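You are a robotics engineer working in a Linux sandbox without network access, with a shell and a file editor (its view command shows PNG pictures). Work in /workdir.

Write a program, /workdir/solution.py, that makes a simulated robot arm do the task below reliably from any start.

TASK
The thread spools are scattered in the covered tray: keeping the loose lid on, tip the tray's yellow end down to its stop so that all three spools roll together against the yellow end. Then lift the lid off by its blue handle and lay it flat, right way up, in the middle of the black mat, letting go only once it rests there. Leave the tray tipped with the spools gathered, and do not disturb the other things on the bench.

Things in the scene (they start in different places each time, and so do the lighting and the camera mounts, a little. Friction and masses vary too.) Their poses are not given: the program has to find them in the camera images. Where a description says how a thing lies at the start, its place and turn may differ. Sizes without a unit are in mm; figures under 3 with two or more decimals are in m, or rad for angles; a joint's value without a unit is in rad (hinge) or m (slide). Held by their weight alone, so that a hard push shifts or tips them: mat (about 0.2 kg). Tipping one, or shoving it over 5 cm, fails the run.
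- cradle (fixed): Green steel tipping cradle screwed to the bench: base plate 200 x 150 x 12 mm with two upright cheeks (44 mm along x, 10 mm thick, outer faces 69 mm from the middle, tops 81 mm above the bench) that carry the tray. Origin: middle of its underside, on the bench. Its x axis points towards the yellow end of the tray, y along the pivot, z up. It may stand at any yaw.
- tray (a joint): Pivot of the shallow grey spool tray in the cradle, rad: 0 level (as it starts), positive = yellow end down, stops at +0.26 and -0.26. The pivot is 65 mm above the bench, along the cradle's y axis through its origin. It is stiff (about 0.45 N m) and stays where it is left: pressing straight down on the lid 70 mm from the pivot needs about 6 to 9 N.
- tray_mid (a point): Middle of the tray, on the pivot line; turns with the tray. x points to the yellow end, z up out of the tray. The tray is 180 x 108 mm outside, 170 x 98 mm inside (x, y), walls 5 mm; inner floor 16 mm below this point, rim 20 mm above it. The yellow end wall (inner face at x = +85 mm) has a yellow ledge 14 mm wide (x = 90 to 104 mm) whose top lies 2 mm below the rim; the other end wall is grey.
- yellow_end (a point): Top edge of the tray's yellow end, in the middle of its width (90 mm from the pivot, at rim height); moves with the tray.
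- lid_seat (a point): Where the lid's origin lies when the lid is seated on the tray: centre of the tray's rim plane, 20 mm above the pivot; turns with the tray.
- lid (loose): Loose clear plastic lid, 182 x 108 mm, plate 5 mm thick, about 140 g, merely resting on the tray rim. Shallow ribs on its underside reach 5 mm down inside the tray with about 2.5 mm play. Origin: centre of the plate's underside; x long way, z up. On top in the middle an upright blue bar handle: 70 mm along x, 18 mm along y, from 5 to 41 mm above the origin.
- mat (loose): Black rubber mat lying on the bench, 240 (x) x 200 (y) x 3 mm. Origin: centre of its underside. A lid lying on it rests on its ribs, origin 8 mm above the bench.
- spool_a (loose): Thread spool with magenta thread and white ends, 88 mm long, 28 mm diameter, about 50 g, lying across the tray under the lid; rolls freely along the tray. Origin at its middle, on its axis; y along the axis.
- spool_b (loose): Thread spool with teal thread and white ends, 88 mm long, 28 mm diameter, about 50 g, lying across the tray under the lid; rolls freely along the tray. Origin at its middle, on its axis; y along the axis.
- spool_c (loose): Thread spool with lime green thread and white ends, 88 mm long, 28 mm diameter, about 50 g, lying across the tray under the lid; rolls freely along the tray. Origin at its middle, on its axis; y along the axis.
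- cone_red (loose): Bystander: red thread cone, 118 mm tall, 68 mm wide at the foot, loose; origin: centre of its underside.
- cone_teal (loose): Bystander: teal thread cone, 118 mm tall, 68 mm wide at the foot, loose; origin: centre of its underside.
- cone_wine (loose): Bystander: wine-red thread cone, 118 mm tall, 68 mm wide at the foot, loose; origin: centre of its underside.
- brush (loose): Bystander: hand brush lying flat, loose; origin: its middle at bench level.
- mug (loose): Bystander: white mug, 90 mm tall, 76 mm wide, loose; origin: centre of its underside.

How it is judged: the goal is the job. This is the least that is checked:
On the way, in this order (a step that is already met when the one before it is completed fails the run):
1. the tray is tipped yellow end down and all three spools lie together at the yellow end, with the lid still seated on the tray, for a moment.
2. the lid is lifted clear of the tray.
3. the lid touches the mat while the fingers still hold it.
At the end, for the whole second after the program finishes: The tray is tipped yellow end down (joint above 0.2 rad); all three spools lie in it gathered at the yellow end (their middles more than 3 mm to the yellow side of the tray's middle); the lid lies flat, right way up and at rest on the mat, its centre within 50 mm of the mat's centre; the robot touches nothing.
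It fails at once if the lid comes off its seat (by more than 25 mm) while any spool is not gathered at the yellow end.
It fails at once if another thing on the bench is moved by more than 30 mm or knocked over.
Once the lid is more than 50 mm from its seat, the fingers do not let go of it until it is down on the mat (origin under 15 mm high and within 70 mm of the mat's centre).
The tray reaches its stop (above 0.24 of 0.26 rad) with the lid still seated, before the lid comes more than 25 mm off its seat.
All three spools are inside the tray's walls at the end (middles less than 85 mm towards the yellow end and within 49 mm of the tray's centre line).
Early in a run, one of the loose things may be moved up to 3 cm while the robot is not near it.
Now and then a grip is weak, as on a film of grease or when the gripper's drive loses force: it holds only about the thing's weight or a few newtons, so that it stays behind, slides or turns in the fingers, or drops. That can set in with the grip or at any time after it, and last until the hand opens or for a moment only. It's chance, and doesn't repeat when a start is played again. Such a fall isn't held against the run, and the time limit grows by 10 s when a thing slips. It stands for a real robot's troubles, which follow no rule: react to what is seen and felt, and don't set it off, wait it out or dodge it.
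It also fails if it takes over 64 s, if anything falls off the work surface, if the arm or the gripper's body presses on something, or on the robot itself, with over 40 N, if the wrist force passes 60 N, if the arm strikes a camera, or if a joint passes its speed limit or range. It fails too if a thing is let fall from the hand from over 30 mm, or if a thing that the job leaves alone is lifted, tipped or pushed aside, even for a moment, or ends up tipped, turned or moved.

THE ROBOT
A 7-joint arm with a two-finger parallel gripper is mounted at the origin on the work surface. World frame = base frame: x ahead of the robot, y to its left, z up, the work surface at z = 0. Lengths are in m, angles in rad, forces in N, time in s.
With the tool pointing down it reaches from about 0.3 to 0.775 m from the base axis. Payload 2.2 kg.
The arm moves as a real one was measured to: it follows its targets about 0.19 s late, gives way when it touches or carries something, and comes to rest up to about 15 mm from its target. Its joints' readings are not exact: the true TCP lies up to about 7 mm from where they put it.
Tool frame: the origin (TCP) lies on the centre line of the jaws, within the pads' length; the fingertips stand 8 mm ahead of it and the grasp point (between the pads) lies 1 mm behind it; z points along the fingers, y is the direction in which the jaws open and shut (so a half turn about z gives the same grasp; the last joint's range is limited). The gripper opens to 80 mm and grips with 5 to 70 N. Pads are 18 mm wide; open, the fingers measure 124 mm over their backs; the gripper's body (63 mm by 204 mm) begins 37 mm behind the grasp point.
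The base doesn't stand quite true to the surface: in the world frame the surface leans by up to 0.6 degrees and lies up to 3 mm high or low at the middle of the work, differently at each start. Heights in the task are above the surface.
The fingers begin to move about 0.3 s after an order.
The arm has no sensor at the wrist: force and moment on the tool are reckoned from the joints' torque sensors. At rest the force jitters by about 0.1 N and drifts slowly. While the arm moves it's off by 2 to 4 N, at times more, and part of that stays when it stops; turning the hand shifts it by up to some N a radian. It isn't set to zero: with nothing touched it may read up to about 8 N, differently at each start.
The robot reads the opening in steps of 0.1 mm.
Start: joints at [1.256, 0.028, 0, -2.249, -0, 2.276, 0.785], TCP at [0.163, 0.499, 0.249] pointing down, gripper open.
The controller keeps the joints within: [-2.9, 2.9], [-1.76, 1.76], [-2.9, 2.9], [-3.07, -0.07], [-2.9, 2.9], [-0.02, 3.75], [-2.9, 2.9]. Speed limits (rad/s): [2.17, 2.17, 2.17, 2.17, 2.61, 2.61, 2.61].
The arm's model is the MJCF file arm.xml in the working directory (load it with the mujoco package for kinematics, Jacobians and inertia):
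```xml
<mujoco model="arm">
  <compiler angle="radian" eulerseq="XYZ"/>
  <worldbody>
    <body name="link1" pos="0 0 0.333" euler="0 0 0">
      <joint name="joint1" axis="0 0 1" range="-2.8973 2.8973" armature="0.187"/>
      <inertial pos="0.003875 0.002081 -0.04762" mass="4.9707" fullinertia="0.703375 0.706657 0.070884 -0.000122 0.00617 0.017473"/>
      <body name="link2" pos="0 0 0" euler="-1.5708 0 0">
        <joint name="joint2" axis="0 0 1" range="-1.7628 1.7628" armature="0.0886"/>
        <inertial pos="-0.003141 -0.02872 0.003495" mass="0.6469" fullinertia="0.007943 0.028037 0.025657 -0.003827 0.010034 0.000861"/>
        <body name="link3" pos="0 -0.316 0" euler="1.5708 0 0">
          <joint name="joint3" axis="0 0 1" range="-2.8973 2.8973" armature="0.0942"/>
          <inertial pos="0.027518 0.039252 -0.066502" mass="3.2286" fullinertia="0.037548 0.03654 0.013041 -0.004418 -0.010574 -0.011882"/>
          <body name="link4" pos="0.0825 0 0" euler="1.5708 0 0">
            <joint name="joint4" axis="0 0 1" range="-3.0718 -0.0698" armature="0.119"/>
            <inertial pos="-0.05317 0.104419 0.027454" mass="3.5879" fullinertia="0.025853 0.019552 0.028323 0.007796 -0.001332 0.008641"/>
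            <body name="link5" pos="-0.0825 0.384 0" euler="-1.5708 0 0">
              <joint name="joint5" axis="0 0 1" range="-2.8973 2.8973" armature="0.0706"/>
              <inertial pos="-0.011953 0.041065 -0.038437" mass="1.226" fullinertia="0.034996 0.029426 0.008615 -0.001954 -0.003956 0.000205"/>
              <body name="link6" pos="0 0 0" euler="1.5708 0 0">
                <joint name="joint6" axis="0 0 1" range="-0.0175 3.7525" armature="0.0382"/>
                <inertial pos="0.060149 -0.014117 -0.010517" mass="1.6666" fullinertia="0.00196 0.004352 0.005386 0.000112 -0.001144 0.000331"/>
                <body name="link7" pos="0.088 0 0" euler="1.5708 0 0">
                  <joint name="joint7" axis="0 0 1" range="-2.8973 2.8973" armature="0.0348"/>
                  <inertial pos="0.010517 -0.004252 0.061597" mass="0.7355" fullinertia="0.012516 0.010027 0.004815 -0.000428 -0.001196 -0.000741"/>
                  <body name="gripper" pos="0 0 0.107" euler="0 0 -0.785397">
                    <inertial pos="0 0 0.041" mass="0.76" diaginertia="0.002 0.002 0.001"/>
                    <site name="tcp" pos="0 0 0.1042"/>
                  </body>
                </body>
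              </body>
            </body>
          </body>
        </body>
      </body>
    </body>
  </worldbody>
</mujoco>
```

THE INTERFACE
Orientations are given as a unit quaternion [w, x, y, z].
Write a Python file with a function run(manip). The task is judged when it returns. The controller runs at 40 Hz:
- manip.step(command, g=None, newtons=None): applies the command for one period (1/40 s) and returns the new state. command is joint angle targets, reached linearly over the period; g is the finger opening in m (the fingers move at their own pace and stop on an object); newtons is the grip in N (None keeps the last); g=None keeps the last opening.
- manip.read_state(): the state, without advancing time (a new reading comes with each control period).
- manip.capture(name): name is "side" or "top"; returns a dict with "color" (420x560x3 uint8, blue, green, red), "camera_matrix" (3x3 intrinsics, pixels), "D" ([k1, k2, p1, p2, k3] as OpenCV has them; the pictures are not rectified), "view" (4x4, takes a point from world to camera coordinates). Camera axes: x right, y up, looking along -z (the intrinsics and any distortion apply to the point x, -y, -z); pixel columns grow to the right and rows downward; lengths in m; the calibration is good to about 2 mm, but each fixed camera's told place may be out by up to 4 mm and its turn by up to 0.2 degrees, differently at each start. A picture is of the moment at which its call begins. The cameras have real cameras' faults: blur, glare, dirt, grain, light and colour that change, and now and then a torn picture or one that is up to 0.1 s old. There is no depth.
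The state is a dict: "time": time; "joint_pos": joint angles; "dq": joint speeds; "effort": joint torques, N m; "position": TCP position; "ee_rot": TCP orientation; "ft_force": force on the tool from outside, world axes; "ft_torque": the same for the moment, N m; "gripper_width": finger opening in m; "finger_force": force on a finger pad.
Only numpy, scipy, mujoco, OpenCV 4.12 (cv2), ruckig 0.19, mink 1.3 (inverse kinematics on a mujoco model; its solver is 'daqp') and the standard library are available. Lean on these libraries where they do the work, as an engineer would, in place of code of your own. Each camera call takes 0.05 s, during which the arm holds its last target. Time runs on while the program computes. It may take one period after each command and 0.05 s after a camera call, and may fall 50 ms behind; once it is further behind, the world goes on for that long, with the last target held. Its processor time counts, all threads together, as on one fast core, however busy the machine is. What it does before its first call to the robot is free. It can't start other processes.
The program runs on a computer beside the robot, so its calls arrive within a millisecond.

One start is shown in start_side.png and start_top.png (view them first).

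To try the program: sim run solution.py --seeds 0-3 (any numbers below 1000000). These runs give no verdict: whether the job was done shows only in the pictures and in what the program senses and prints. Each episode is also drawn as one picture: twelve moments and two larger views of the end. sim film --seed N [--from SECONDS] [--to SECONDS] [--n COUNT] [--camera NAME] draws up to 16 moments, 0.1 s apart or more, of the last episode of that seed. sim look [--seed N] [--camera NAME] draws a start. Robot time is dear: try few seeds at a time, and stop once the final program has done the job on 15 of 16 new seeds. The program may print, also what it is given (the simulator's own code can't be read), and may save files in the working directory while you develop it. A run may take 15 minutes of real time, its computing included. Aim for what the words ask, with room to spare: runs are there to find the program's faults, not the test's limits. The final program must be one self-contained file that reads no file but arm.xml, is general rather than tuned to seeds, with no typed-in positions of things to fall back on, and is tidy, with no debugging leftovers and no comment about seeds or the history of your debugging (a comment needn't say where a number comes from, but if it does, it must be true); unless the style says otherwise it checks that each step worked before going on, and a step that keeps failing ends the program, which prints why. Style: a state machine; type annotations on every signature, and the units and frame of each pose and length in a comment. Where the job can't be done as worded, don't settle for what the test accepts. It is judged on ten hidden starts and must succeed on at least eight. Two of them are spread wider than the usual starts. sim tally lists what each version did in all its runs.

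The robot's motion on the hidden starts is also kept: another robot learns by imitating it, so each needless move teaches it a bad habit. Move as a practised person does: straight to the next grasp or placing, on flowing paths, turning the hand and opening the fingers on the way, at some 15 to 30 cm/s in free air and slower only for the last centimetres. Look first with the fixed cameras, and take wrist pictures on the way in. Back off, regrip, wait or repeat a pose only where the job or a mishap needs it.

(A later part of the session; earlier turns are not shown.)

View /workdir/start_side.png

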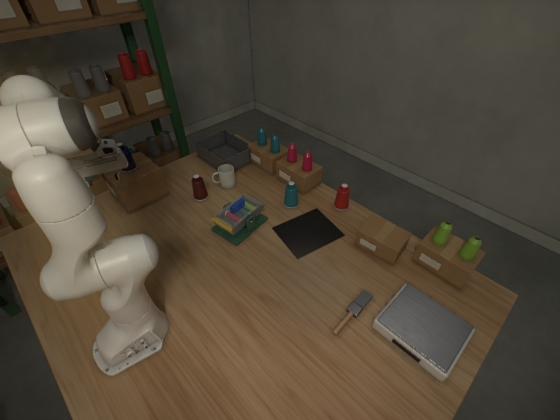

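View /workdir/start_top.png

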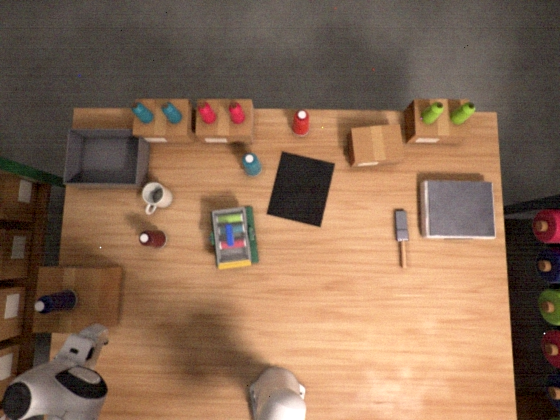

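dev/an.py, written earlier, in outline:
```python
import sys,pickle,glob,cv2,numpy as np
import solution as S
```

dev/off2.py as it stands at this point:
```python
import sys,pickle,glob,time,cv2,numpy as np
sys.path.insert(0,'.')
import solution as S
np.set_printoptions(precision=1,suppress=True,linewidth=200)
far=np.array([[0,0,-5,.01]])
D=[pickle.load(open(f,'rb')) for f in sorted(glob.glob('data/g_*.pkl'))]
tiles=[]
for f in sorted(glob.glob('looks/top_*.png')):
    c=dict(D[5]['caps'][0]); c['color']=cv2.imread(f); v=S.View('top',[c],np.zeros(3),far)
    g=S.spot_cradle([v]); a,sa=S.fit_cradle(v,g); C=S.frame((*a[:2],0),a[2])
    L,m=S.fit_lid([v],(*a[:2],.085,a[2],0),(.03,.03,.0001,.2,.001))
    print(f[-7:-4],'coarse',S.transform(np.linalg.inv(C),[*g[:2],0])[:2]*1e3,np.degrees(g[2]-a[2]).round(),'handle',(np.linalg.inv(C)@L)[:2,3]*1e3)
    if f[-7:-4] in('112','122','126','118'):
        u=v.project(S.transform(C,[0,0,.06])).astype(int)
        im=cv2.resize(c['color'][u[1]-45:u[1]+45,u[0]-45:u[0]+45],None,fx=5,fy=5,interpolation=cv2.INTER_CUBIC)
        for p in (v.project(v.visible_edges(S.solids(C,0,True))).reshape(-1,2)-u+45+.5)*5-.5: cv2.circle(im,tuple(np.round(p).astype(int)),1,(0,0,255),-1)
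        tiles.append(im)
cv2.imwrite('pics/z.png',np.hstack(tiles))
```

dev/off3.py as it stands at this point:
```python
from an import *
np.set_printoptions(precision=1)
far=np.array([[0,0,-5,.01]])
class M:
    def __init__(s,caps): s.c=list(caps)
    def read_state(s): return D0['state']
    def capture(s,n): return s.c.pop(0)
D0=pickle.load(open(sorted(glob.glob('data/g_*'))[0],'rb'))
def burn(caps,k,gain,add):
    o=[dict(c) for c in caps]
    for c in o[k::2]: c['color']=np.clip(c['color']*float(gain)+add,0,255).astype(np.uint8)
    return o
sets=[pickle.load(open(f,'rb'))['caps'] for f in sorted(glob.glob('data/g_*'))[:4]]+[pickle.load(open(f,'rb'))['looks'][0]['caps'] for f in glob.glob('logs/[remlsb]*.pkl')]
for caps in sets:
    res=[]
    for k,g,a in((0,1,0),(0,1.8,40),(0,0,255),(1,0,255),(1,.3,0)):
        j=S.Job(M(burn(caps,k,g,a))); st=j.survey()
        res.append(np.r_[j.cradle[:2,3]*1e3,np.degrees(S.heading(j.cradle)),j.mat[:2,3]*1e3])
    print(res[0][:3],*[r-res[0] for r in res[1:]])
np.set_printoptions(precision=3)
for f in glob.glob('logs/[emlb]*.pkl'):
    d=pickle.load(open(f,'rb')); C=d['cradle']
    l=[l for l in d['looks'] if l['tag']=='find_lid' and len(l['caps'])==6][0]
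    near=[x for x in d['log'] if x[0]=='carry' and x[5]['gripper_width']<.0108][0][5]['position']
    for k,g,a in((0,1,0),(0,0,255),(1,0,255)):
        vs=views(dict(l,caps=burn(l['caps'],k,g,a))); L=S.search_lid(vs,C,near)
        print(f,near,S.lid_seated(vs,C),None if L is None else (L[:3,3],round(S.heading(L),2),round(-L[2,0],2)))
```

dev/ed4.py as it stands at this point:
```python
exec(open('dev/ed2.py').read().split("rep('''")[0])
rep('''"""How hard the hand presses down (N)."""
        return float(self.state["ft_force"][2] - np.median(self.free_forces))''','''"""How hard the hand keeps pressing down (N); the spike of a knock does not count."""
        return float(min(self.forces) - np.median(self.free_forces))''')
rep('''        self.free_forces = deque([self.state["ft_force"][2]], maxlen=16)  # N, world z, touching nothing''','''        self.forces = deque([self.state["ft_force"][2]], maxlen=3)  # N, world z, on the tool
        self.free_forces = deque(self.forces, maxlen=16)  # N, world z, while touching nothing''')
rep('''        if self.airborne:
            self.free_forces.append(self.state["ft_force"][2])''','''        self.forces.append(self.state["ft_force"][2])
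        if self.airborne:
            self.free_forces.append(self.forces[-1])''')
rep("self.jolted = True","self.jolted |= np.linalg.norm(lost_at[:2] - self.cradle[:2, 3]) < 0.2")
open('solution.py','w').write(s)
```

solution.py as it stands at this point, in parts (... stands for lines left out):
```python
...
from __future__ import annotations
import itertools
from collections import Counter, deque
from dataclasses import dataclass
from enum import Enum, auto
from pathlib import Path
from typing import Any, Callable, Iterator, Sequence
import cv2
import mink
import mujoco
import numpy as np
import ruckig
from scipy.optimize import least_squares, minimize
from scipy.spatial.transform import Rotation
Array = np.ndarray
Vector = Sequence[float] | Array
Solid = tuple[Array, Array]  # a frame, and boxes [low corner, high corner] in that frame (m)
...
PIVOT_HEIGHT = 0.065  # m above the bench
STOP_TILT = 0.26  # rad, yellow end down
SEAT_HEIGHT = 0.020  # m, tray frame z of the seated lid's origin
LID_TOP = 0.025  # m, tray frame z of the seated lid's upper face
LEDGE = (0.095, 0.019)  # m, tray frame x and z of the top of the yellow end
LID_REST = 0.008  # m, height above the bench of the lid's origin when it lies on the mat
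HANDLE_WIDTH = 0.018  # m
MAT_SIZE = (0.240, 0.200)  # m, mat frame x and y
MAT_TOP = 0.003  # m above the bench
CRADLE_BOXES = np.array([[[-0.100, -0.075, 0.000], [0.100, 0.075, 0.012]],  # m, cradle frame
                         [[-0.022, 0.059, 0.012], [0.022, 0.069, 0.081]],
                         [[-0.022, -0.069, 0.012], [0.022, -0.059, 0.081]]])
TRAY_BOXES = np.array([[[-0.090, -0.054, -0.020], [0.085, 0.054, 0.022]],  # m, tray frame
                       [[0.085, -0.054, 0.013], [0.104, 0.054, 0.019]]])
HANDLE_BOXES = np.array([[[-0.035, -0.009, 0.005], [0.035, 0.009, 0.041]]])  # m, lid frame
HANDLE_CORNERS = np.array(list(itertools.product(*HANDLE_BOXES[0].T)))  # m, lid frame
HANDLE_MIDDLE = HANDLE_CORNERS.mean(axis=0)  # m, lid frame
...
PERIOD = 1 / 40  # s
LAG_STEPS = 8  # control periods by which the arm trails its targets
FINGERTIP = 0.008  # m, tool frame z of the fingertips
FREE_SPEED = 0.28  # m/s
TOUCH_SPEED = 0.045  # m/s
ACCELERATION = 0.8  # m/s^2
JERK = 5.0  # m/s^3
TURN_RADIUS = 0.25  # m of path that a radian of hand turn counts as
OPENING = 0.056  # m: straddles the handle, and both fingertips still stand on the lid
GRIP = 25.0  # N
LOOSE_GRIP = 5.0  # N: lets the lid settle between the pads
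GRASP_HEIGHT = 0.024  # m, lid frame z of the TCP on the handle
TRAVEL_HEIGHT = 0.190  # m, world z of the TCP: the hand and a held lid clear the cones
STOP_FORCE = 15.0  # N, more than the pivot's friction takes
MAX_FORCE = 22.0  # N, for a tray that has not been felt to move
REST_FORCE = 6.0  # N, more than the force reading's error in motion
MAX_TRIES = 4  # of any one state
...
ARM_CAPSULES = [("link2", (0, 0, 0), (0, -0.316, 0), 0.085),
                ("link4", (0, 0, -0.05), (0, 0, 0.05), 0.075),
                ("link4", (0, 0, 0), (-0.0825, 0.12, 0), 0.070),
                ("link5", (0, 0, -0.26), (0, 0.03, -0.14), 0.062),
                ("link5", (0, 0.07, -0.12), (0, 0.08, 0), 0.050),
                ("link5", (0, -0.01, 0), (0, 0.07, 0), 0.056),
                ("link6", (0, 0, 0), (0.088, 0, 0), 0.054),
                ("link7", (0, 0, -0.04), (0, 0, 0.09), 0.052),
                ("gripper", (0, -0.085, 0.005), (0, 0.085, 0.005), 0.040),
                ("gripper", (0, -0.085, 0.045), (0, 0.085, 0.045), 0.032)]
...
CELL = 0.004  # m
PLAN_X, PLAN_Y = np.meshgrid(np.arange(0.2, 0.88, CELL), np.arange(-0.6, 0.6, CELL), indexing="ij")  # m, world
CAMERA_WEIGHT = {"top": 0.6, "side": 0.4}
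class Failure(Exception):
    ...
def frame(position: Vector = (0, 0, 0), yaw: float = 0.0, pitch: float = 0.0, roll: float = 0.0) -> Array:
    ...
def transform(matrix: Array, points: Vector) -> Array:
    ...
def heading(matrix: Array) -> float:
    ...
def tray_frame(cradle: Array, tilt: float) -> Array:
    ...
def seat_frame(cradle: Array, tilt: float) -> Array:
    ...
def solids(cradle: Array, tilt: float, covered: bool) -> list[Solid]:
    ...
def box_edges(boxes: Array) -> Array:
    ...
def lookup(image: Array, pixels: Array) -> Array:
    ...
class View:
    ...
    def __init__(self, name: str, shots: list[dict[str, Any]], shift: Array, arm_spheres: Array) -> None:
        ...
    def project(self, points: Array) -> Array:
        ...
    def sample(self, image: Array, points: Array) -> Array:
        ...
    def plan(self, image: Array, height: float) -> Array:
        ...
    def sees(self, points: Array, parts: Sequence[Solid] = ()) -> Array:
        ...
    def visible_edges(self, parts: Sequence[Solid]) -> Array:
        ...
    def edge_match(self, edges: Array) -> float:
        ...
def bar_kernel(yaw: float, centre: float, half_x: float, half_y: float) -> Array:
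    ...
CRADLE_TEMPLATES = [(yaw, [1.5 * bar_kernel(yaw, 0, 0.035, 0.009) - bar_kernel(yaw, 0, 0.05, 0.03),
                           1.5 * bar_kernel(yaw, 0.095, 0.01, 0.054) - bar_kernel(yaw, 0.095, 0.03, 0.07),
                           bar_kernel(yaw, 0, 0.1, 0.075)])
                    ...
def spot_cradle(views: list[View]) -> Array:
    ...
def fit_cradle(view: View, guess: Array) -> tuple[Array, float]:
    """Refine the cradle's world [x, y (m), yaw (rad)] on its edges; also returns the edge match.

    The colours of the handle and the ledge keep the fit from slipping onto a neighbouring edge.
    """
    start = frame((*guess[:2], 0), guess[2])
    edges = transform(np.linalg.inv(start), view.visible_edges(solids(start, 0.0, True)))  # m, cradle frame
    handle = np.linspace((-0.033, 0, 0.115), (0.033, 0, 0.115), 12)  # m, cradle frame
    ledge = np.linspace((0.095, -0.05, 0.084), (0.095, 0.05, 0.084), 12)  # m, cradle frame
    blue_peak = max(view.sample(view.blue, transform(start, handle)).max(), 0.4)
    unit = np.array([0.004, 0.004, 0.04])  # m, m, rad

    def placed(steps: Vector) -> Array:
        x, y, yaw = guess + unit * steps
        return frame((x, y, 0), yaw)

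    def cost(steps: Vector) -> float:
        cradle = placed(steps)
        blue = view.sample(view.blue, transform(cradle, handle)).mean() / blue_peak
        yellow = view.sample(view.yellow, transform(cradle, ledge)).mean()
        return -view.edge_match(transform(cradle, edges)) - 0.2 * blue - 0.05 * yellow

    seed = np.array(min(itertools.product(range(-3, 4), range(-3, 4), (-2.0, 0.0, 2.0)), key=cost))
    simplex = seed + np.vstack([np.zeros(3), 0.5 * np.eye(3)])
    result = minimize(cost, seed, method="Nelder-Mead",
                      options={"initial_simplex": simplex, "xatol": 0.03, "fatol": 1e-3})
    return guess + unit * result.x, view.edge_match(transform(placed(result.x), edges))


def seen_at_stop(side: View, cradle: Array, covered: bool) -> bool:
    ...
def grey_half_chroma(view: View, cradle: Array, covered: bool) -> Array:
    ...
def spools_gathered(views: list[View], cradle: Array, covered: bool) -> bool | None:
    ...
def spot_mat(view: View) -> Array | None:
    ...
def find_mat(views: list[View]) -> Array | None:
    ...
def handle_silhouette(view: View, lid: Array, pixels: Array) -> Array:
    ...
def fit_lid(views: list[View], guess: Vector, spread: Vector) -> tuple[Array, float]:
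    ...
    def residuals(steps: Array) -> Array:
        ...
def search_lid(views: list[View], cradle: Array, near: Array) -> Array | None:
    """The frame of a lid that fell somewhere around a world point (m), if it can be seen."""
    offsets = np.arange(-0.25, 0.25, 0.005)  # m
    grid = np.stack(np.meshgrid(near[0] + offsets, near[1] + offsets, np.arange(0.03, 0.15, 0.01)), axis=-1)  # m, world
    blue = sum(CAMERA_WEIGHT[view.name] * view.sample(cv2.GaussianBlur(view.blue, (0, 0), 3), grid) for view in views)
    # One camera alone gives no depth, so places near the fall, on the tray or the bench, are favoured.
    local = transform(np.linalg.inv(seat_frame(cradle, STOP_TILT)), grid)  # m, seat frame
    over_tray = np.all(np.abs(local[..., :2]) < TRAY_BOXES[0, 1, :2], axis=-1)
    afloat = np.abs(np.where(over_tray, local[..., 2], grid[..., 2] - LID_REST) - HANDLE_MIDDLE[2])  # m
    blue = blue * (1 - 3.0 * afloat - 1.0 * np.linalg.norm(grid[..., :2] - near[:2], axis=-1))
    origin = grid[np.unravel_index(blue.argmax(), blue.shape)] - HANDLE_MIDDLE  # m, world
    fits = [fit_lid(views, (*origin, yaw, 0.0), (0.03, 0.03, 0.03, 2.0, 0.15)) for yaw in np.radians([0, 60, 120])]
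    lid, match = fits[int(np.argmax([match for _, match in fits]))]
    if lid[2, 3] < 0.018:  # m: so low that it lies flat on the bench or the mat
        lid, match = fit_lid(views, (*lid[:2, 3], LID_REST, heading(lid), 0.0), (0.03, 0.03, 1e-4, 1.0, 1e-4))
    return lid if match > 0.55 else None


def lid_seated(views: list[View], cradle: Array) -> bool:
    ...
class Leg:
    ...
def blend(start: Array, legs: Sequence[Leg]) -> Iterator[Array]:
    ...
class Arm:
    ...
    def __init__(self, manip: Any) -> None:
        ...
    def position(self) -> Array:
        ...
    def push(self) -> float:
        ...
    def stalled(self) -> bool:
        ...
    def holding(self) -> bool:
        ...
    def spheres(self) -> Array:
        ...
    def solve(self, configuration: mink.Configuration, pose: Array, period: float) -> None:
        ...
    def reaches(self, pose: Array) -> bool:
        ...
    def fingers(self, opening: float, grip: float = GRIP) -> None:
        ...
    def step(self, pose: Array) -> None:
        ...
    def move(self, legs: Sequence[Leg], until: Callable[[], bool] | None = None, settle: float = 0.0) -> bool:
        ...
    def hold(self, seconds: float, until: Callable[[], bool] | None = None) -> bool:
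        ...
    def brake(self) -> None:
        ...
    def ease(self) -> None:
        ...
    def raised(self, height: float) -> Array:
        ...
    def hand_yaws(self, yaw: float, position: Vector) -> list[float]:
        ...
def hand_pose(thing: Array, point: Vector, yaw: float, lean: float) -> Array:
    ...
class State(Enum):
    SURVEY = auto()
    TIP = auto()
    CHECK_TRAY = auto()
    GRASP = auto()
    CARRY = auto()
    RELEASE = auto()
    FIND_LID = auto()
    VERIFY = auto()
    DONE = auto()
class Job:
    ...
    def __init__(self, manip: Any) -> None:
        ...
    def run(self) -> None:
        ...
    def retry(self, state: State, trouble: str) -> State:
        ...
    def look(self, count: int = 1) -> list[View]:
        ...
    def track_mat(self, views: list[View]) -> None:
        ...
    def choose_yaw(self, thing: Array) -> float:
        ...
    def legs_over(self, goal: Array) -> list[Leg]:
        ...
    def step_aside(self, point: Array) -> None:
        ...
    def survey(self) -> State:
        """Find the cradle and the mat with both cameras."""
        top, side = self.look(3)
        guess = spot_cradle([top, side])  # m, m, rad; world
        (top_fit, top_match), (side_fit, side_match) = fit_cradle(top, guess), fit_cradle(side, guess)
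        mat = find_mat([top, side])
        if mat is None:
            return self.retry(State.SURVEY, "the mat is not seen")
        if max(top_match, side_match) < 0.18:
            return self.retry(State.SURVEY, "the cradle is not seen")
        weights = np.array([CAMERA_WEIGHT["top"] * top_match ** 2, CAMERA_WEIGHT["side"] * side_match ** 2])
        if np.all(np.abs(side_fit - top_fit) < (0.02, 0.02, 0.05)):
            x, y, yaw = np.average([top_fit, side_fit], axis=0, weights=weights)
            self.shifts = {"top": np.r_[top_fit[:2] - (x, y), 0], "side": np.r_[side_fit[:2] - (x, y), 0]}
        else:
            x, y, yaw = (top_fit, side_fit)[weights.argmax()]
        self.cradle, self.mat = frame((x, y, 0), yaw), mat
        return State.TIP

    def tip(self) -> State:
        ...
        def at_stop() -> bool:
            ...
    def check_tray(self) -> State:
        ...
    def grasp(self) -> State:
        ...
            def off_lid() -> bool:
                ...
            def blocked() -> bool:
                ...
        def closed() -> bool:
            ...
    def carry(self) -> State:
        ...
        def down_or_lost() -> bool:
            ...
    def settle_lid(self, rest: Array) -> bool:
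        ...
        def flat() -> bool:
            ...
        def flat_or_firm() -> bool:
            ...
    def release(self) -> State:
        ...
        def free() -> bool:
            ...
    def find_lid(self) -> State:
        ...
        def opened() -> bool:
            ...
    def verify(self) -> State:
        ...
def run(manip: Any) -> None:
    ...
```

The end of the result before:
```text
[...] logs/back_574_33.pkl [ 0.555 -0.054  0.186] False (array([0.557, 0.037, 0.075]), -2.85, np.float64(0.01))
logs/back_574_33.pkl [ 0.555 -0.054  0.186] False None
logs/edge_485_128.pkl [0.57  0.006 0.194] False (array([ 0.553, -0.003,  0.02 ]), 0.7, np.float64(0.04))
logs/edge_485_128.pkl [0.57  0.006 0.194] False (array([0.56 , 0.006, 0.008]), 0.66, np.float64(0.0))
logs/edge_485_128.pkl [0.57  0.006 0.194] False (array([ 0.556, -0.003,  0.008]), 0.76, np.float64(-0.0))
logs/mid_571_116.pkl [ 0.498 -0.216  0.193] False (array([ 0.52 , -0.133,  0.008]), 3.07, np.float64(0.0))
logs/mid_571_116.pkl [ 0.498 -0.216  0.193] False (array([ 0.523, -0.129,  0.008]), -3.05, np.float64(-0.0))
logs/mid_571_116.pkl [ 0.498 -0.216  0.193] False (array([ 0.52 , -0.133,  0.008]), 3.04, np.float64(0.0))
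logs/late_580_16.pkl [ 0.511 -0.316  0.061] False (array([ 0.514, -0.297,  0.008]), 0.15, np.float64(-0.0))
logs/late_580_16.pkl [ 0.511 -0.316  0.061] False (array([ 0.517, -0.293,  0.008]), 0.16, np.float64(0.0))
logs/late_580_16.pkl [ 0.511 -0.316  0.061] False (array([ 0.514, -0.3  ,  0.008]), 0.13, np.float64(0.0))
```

```bash
cd /workdir; cat > dev/off4.py <<'E'
from an import *
exec(open('dev/off3.py').read().split('for caps in sets')[0])
np.set_printoptions(precision=3)
sets=[pickle.load(open(f,'rb'))['caps'] for f in sorted(glob.glob('data/g_*'))]+[pickle.load(open(f,'rb'))['looks'][0]['caps'] for f in glob.glob('logs/[emlsb]*.pkl')]
def warm(v,C):
    y=np.linspace(-.04,.04,9); o=[]
    for sg in(1,-1):
        r=[]
        for x,z in((.089,.084),(.097,.083),(.0905,.055)):
            P=S.transform(C,np.c_[0*y+x*sg,y,0*y+z]); b,g,rr=v.sample(v.colour,P).mean(0); r.append((min(g,rr)-b)/(b+g+rr+.3) if v.sees(P,[(S.tray_frame(C,0),S.TRAY_BOXES[:1])]).mean()>.5 else np.nan)
        o.append(r)
    return np.array(o).ravel()
for caps in sets:
    j=S.Job(M(caps)); j.survey(); g=np.r_[j.cradle[:2,3],S.heading(j.cradle)]; o=[]
    for i,n in enumerate(('top','side')):
        v=S.View(n,caps[i::2],np.zeros(3),far); a,m=S.fit_cradle(v,g); b,m2=S.fit_cradle(v,g+[0,0,np.pi]); o+=[n,round(m-m2,3),warm(v,S.frame((*a[:2],0),a[2]))]
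    print(*o)
E
python dev/off4.py
```

```text
top 0.038 [0.133 0.173 0.147   nan 0.059   nan] side 0.021 [0.146 0.16  0.141   nan 0.052   nan]
top 0.037 [0.127 0.171 0.142   nan 0.061   nan] side 0.023 [0.11  0.121 0.133   nan 0.056   nan]
top 0.037 [0.11  0.152 0.13    nan 0.074   nan] side 0.021 [0.146 0.165 0.147   nan 0.064   nan]
top 0.008 [0.105 0.148   nan   nan 0.057 0.022] side 0.038 [0.053 0.055   nan   nan 0.051 0.054]
top 0.013 [0.101 0.17  0.139   nan 0.069   nan] side -0.005 [0.155 0.187 0.145   nan 0.018   nan]
top 0.028 [0.132 0.184 0.137   nan 0.071   nan] side 0.004 [0.112 0.156 0.14    nan 0.06    nan]
top 0.03 [0.119 0.16  0.13    nan 0.064   nan] side 0.021 [0.132 0.145 0.125   nan 0.043   nan]
top 0.03 [0.126 0.168 0.149   nan 0.06    nan] side 0.024 [0.113 0.129 0.12    nan 0.044   nan]
top 0.009 [0.045 0.06  0.049   nan 0.079   nan] side 0.015 [0.166 0.181 0.13    nan 0.037   nan]
top 0.022 [0.137 0.185 0.177   nan 0.071   nan] side 0.021 [0.161 0.178 0.143   nan 0.049   nan]
top 0.056 [0.145 0.19  0.167   nan 0.067   nan] side 0.012 [0.16  0.18  0.129   nan 0.037   nan]
top 0.021 [0.107 0.14  0.113   nan 0.062   nan] side 0.018 [0.118 0.131 0.13    nan 0.064   nan]
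top 0.02 [0.124 0.161 0.132   nan 0.057   nan] side 0.009 [0.113 0.136   nan   nan 0.066 0.042]
```

```bash
cd /workdir; cat > dev/ed6.py <<'E'
exec(open('dev/ed2.py').read().split("rep('''")[0])
rep("on its edges; also returns the edge match.","on its edges; also returns how well it matches.")
between("    def placed(steps","    seed = np.array",'''    def scores(steps: Vector) -> tuple[float, float]:
        x, y, yaw = guess + unit * steps
        cradle = frame((x, y, 0), yaw)
        yellow = view.sample(view.yellow, transform(cradle, ledge)).mean()
        blue = view.sample(view.blue, transform(cradle, handle)).mean() / blue_peak
        return view.edge_match(transform(cradle, edges)) + 0.07 * yellow, 0.2 * blue

    def cost(steps: Vector) -> float:
        return -sum(scores(steps))

''')
rep("view.edge_match(transform(placed(result.x), edges))","scores(result.x)[0]")
rep('''        (top_fit, top_match), (side_fit, side_match) = fit_cradle(top, guess), fit_cradle(side, guess)
''','''        # Glare can bleach the yellow end, so the cradle is tried both ways round.
        ways = [[fit_cradle(view, guess + (0, 0, turn)) for view in (top, side)] for turn in (0.0, np.pi)]
        (top_fit, top_match), (side_fit, side_match) = ways[np.argmax([sum(match for _, match in way) for way in ways])]
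''')
rep('''    fits = [fit_lid(views, (*origin, yaw, 0.0), (0.03, 0.03, 0.03, 2.0, 0.15)) for yaw in np.radians([0, 60, 120])]
''','''    fits = [fit_lid(views, (*origin, heading(cradle) + turn, slope * np.cos(turn)), (0.03, 0.03, 0.03, 2.0, 0.15))
            for turn in np.radians([0, 60, -60])]
''')
rep('''    origin = grid[np.unravel_index(blue.argmax(), blue.shape)] - HANDLE_MIDDLE  # m, world
''','''    cell = np.unravel_index(blue.argmax(), blue.shape)
    origin = grid[cell] - HANDLE_MIDDLE  # m, world
    slope = STOP_TILT if over_tray[cell] else 0.0  # rad
''')
open('solution.py','w').write(s)
E
python dev/ed6.py; python dev/off3.py | cut -c1-170; python dev/off2.py | awk '{printf "%s | ", $0; if(NR%3==0)print ""}'
```

```text
[ 523.8  154.2 -174. ] [-2.9 -2.2 -0.1  0.1  0.2] [-3.2 -2.1 -0.  -3.5 -1.9] [2.9 1.9 0.  3.5 1.9] [-0.2 -0.1 -0.1 -0.1 -0. ]
[ 522.7   43.5 -146.8] [-1.3 -0.6 -0.1 -0.  -0.1] [-0.8  1.2 -0.2 -1.4  0.2] [ 0.3 -0.6  0.1  1.4 -0.2] [-0.  -0.1  0.   0.   0. ]
[627.2 119.6 161.2] [-0.4 -5.4 -0.1  0.2  0. ] [-0.6 -6.1 -0.1  0.7 -5.7] [ 0.9  6.7  0.2 -0.7  5.7] [-0.  -0.1 -0.  -0.1  0. ]
[613.9  50.3  29.7] [ -10.9   -7.7 -179.6   -0.1    0.1] [-1.2 -3.2 -0.  -2.  -1.4] [ 0.7  2.  -0.1  2.   1.4] [-1.5 -0.9  0.1  0.  -0. ]
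0.0 s: the cradle is not seen; going to SURVEY
[ 573.3   31.4 -169.5] [-0.4 -1.1 -0.1  1.5 -1.5] [-0.4 -1.1 -0.1  1.5 -1.5] [-573.3  -31.4  169.5 -508.9  320.4] [-0.1 -0.1  0.1 -0.1  0.1]
[665.6 143.6 -77.2] [ 0.  -0.8 -0.2  0.1  0.2] [ 0.  -0.8 -0.2 -0.3 -1.2] [-0.   0.7  0.2  0.3  1.2] [-0.1 -0.1 -0.   0.1 -0.1]
[ 654.6  125.  -126.7] [-1.1  1.3 -0.3  0.1  0.2] [-1.1  2.6 -0.4 -1.   2.5] [ 0.2 -2.3  0.5  1.  -2.5] [-0.1 -0.   0.   0.5 -0.8]
[610.4 193.8 -45.3] [1.7 0.6 0.  0.1 0.1] [3.4 2.2 0.  1.5 2.1] [-2.1 -1.7  0.1 -1.5 -2.1] [-0.  -0.   0.   0.1 -0. ]
[ 485.3  128.6 -115.4] [-3.5 -0.5 -0.2 -0.3  0.3] [-4.9 -1.5 -0.3 -2.7  1.1] [ 2.8  0.9  0.2  2.7 -1.1] [-0. -0. -0.  0.  0.]
[591.5  80.8 -99. ] [-1.6  0.7 -0.3 -0.2  0.2] [-0.3  2.7 -0.2 -1.6  0.7] [ 0.1 -1.3  0.1  1.6 -0.7] [ 0.  0.  0. -0.  0.]
[570.4 116.1 160.4] [-2.6 -1.8  0.2  0.1 -0.1] [-3.9 -1.1  0.1 -3.4 -1.3] [ 3.4  1.2 -0.1  3.4  1.3] [-0.  -0.   0.  -0.1  0.1]
[580.2  16.5 130.3] [-0.3 -3.   0.4  0.3 -2.2] [-0.2 -4.   0.6  0.3 -2.2] [ 0.1  2.6 -0.4 -0.3  2.2] [ 0.1  0.1  0.  -0.2 -0.1]
[ 482.7  240.2 -150.8] [-0.9 -0.2  0.1  0.2  0.1] [-1.2 -0.4  0.4  0.5  0.1] [ 1.   0.3 -0.3 -0.5 -0.1] [-0.1 -0.1  0.1 -0.1 -0.1]
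logs/back_574_33.pkl [ 0.555 -0.054  0.186] False (array([0.56 , 0.038, 0.074]), -2.87, np.float64(0.11))
logs/back_574_33.pkl [ 0.555 -0.054  0.186] False (array([0.56 , 0.038, 0.074]), -2.87, np.float64(0.11))
logs/back_574_33.pkl [ 0.555 -0.054  0.186] False None
logs/edge_485_128.pkl [0.57  0.006 0.194] False (array([ 0.553, -0.003,  0.02 ]), -2.44, np.float64(-0.04))
logs/edge_485_128.pkl [0.57  0.006 0.194] False (array([0.56 , 0.006, 0.008]), -2.48, np.float64(-0.0))
logs/edge_485_128.pkl [0.57  0.006 0.194] False (array([ 0.556, -0.003,  0.008]), -2.38, np.float64(0.0))
logs/mid_571_116.pkl [ 0.498 -0.216  0.193] False (array([ 0.52 , -0.133,  0.008]), 3.06, np.float64(0.0))
logs/mid_571_116.pkl [ 0.498 -0.216  0.193] False (array([ 0.523, -0.129,  0.008]), -3.05, np.float64(-0.0))
logs/mid_571_116.pkl [ 0.498 -0.216  0.193] False (array([ 0.52 , -0.133,  0.008]), 3.04, np.float64(0.0))
logs/late_580_16.pkl [ 0.511 -0.316  0.061] False (array([ 0.514, -0.297,  0.008]), -2.99, np.float64(0.0))
logs/late_580_16.pkl [ 0.511 -0.316  0.061] False (array([ 0.518, -0.293,  0.008]), -2.98, np.float64(-0.0))
logs/late_580_16.pkl [ 0.511 -0.316  0.061] False (array([ 0.514, -0.3  ,  0.008]), -3.01, np.float64(0.0))
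100 coarse [1.8 1.7] -6.0 handle [-3.7 -1.2] | 101 coarse [4.  1.7] 3.0 handle [2.2 1.7] | 102 coarse [1.6 1.8] -1.0 handle [-1.8  2.3] | 
103 coarse [1.5 0.8] 1.0 handle [-2.8 -2.2] | 104 coarse [1.2 1.8] 2.0 handle [-2.   0.2] | 105 coarse [ 0.4 -0.4] -2.0 handle [-2.4  3.6] | 
106 coarse [ 1.9 -0.1] -1.0 handle [-0.5  1.2] | 107 coarse [ 0.8 -1.1] -2.0 handle [ 2.3 -1.8] | 108 coarse [2.4 0.5] -5.0 handle [0.9 2.6] | 
109 coarse [1.9 0.6] 1.0 handle [-0.8  1.1] | 110 coarse [ 3.1 -0.4] -2.0 handle [2.5 1.2] | 111 coarse [ 1.3 -0.2] 2.0 handle [ 2.8 -1.6] | 
112 coarse [ 2.5 -1.6] 6.0 handle [-2.9 -1.4] | 113 coarse [ 3.6 -2.2] -4.0 handle [ 2.3 -1.5] | 114 coarse [0.9 1.7] -1.0 handle [-3.  -0.6] | 
115 coarse [ 2.1 -0.8] 3.0 handle [ 0.5 -1.8] | 116 coarse [2.2 1. ] 3.0 handle [ 0.3 -0.7] | 117 coarse [2.1 1.8] 1.0 handle [-1.7  1.9] | 
118 coarse [-2.8 -0.2] 4.0 handle [-9.4 -0.3] | 119 coarse [ 2.6 -1.5] -4.0 handle [-1.8 -2.2] | 120 coarse [ 4.8 -0.8] 3.0 handle [ 3.2 -2.4] | 
121 coarse [ 3.9 -0.5] 6.0 handle [4.2 0.3] | 122 coarse [0.7 0.5] -5.0 handle [-0.3  0.3] | 123 coarse [ 3.9 -1.7] 5.0 handle [-0.   0.4] | 
124 coarse [ 3.8 -2.6] 6.0 handle [ 1.1 -2. ] | 125 coarse [ 2.2 -0.2] 5.0 handle [0.2 0.4] | 126 coarse [ 2.  -1.2] 6.0 handle [-4.4 -1.1] | 
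127 coarse [3.5 0. ] -4.0 handle [ 1.  -1.3] | 128 coarse [2.9 0.2] -3.0 handle [-1.3  1.2] | 129 coarse [2.6 0. ] -1.0 handle [ 1.2 -2.4] |
```

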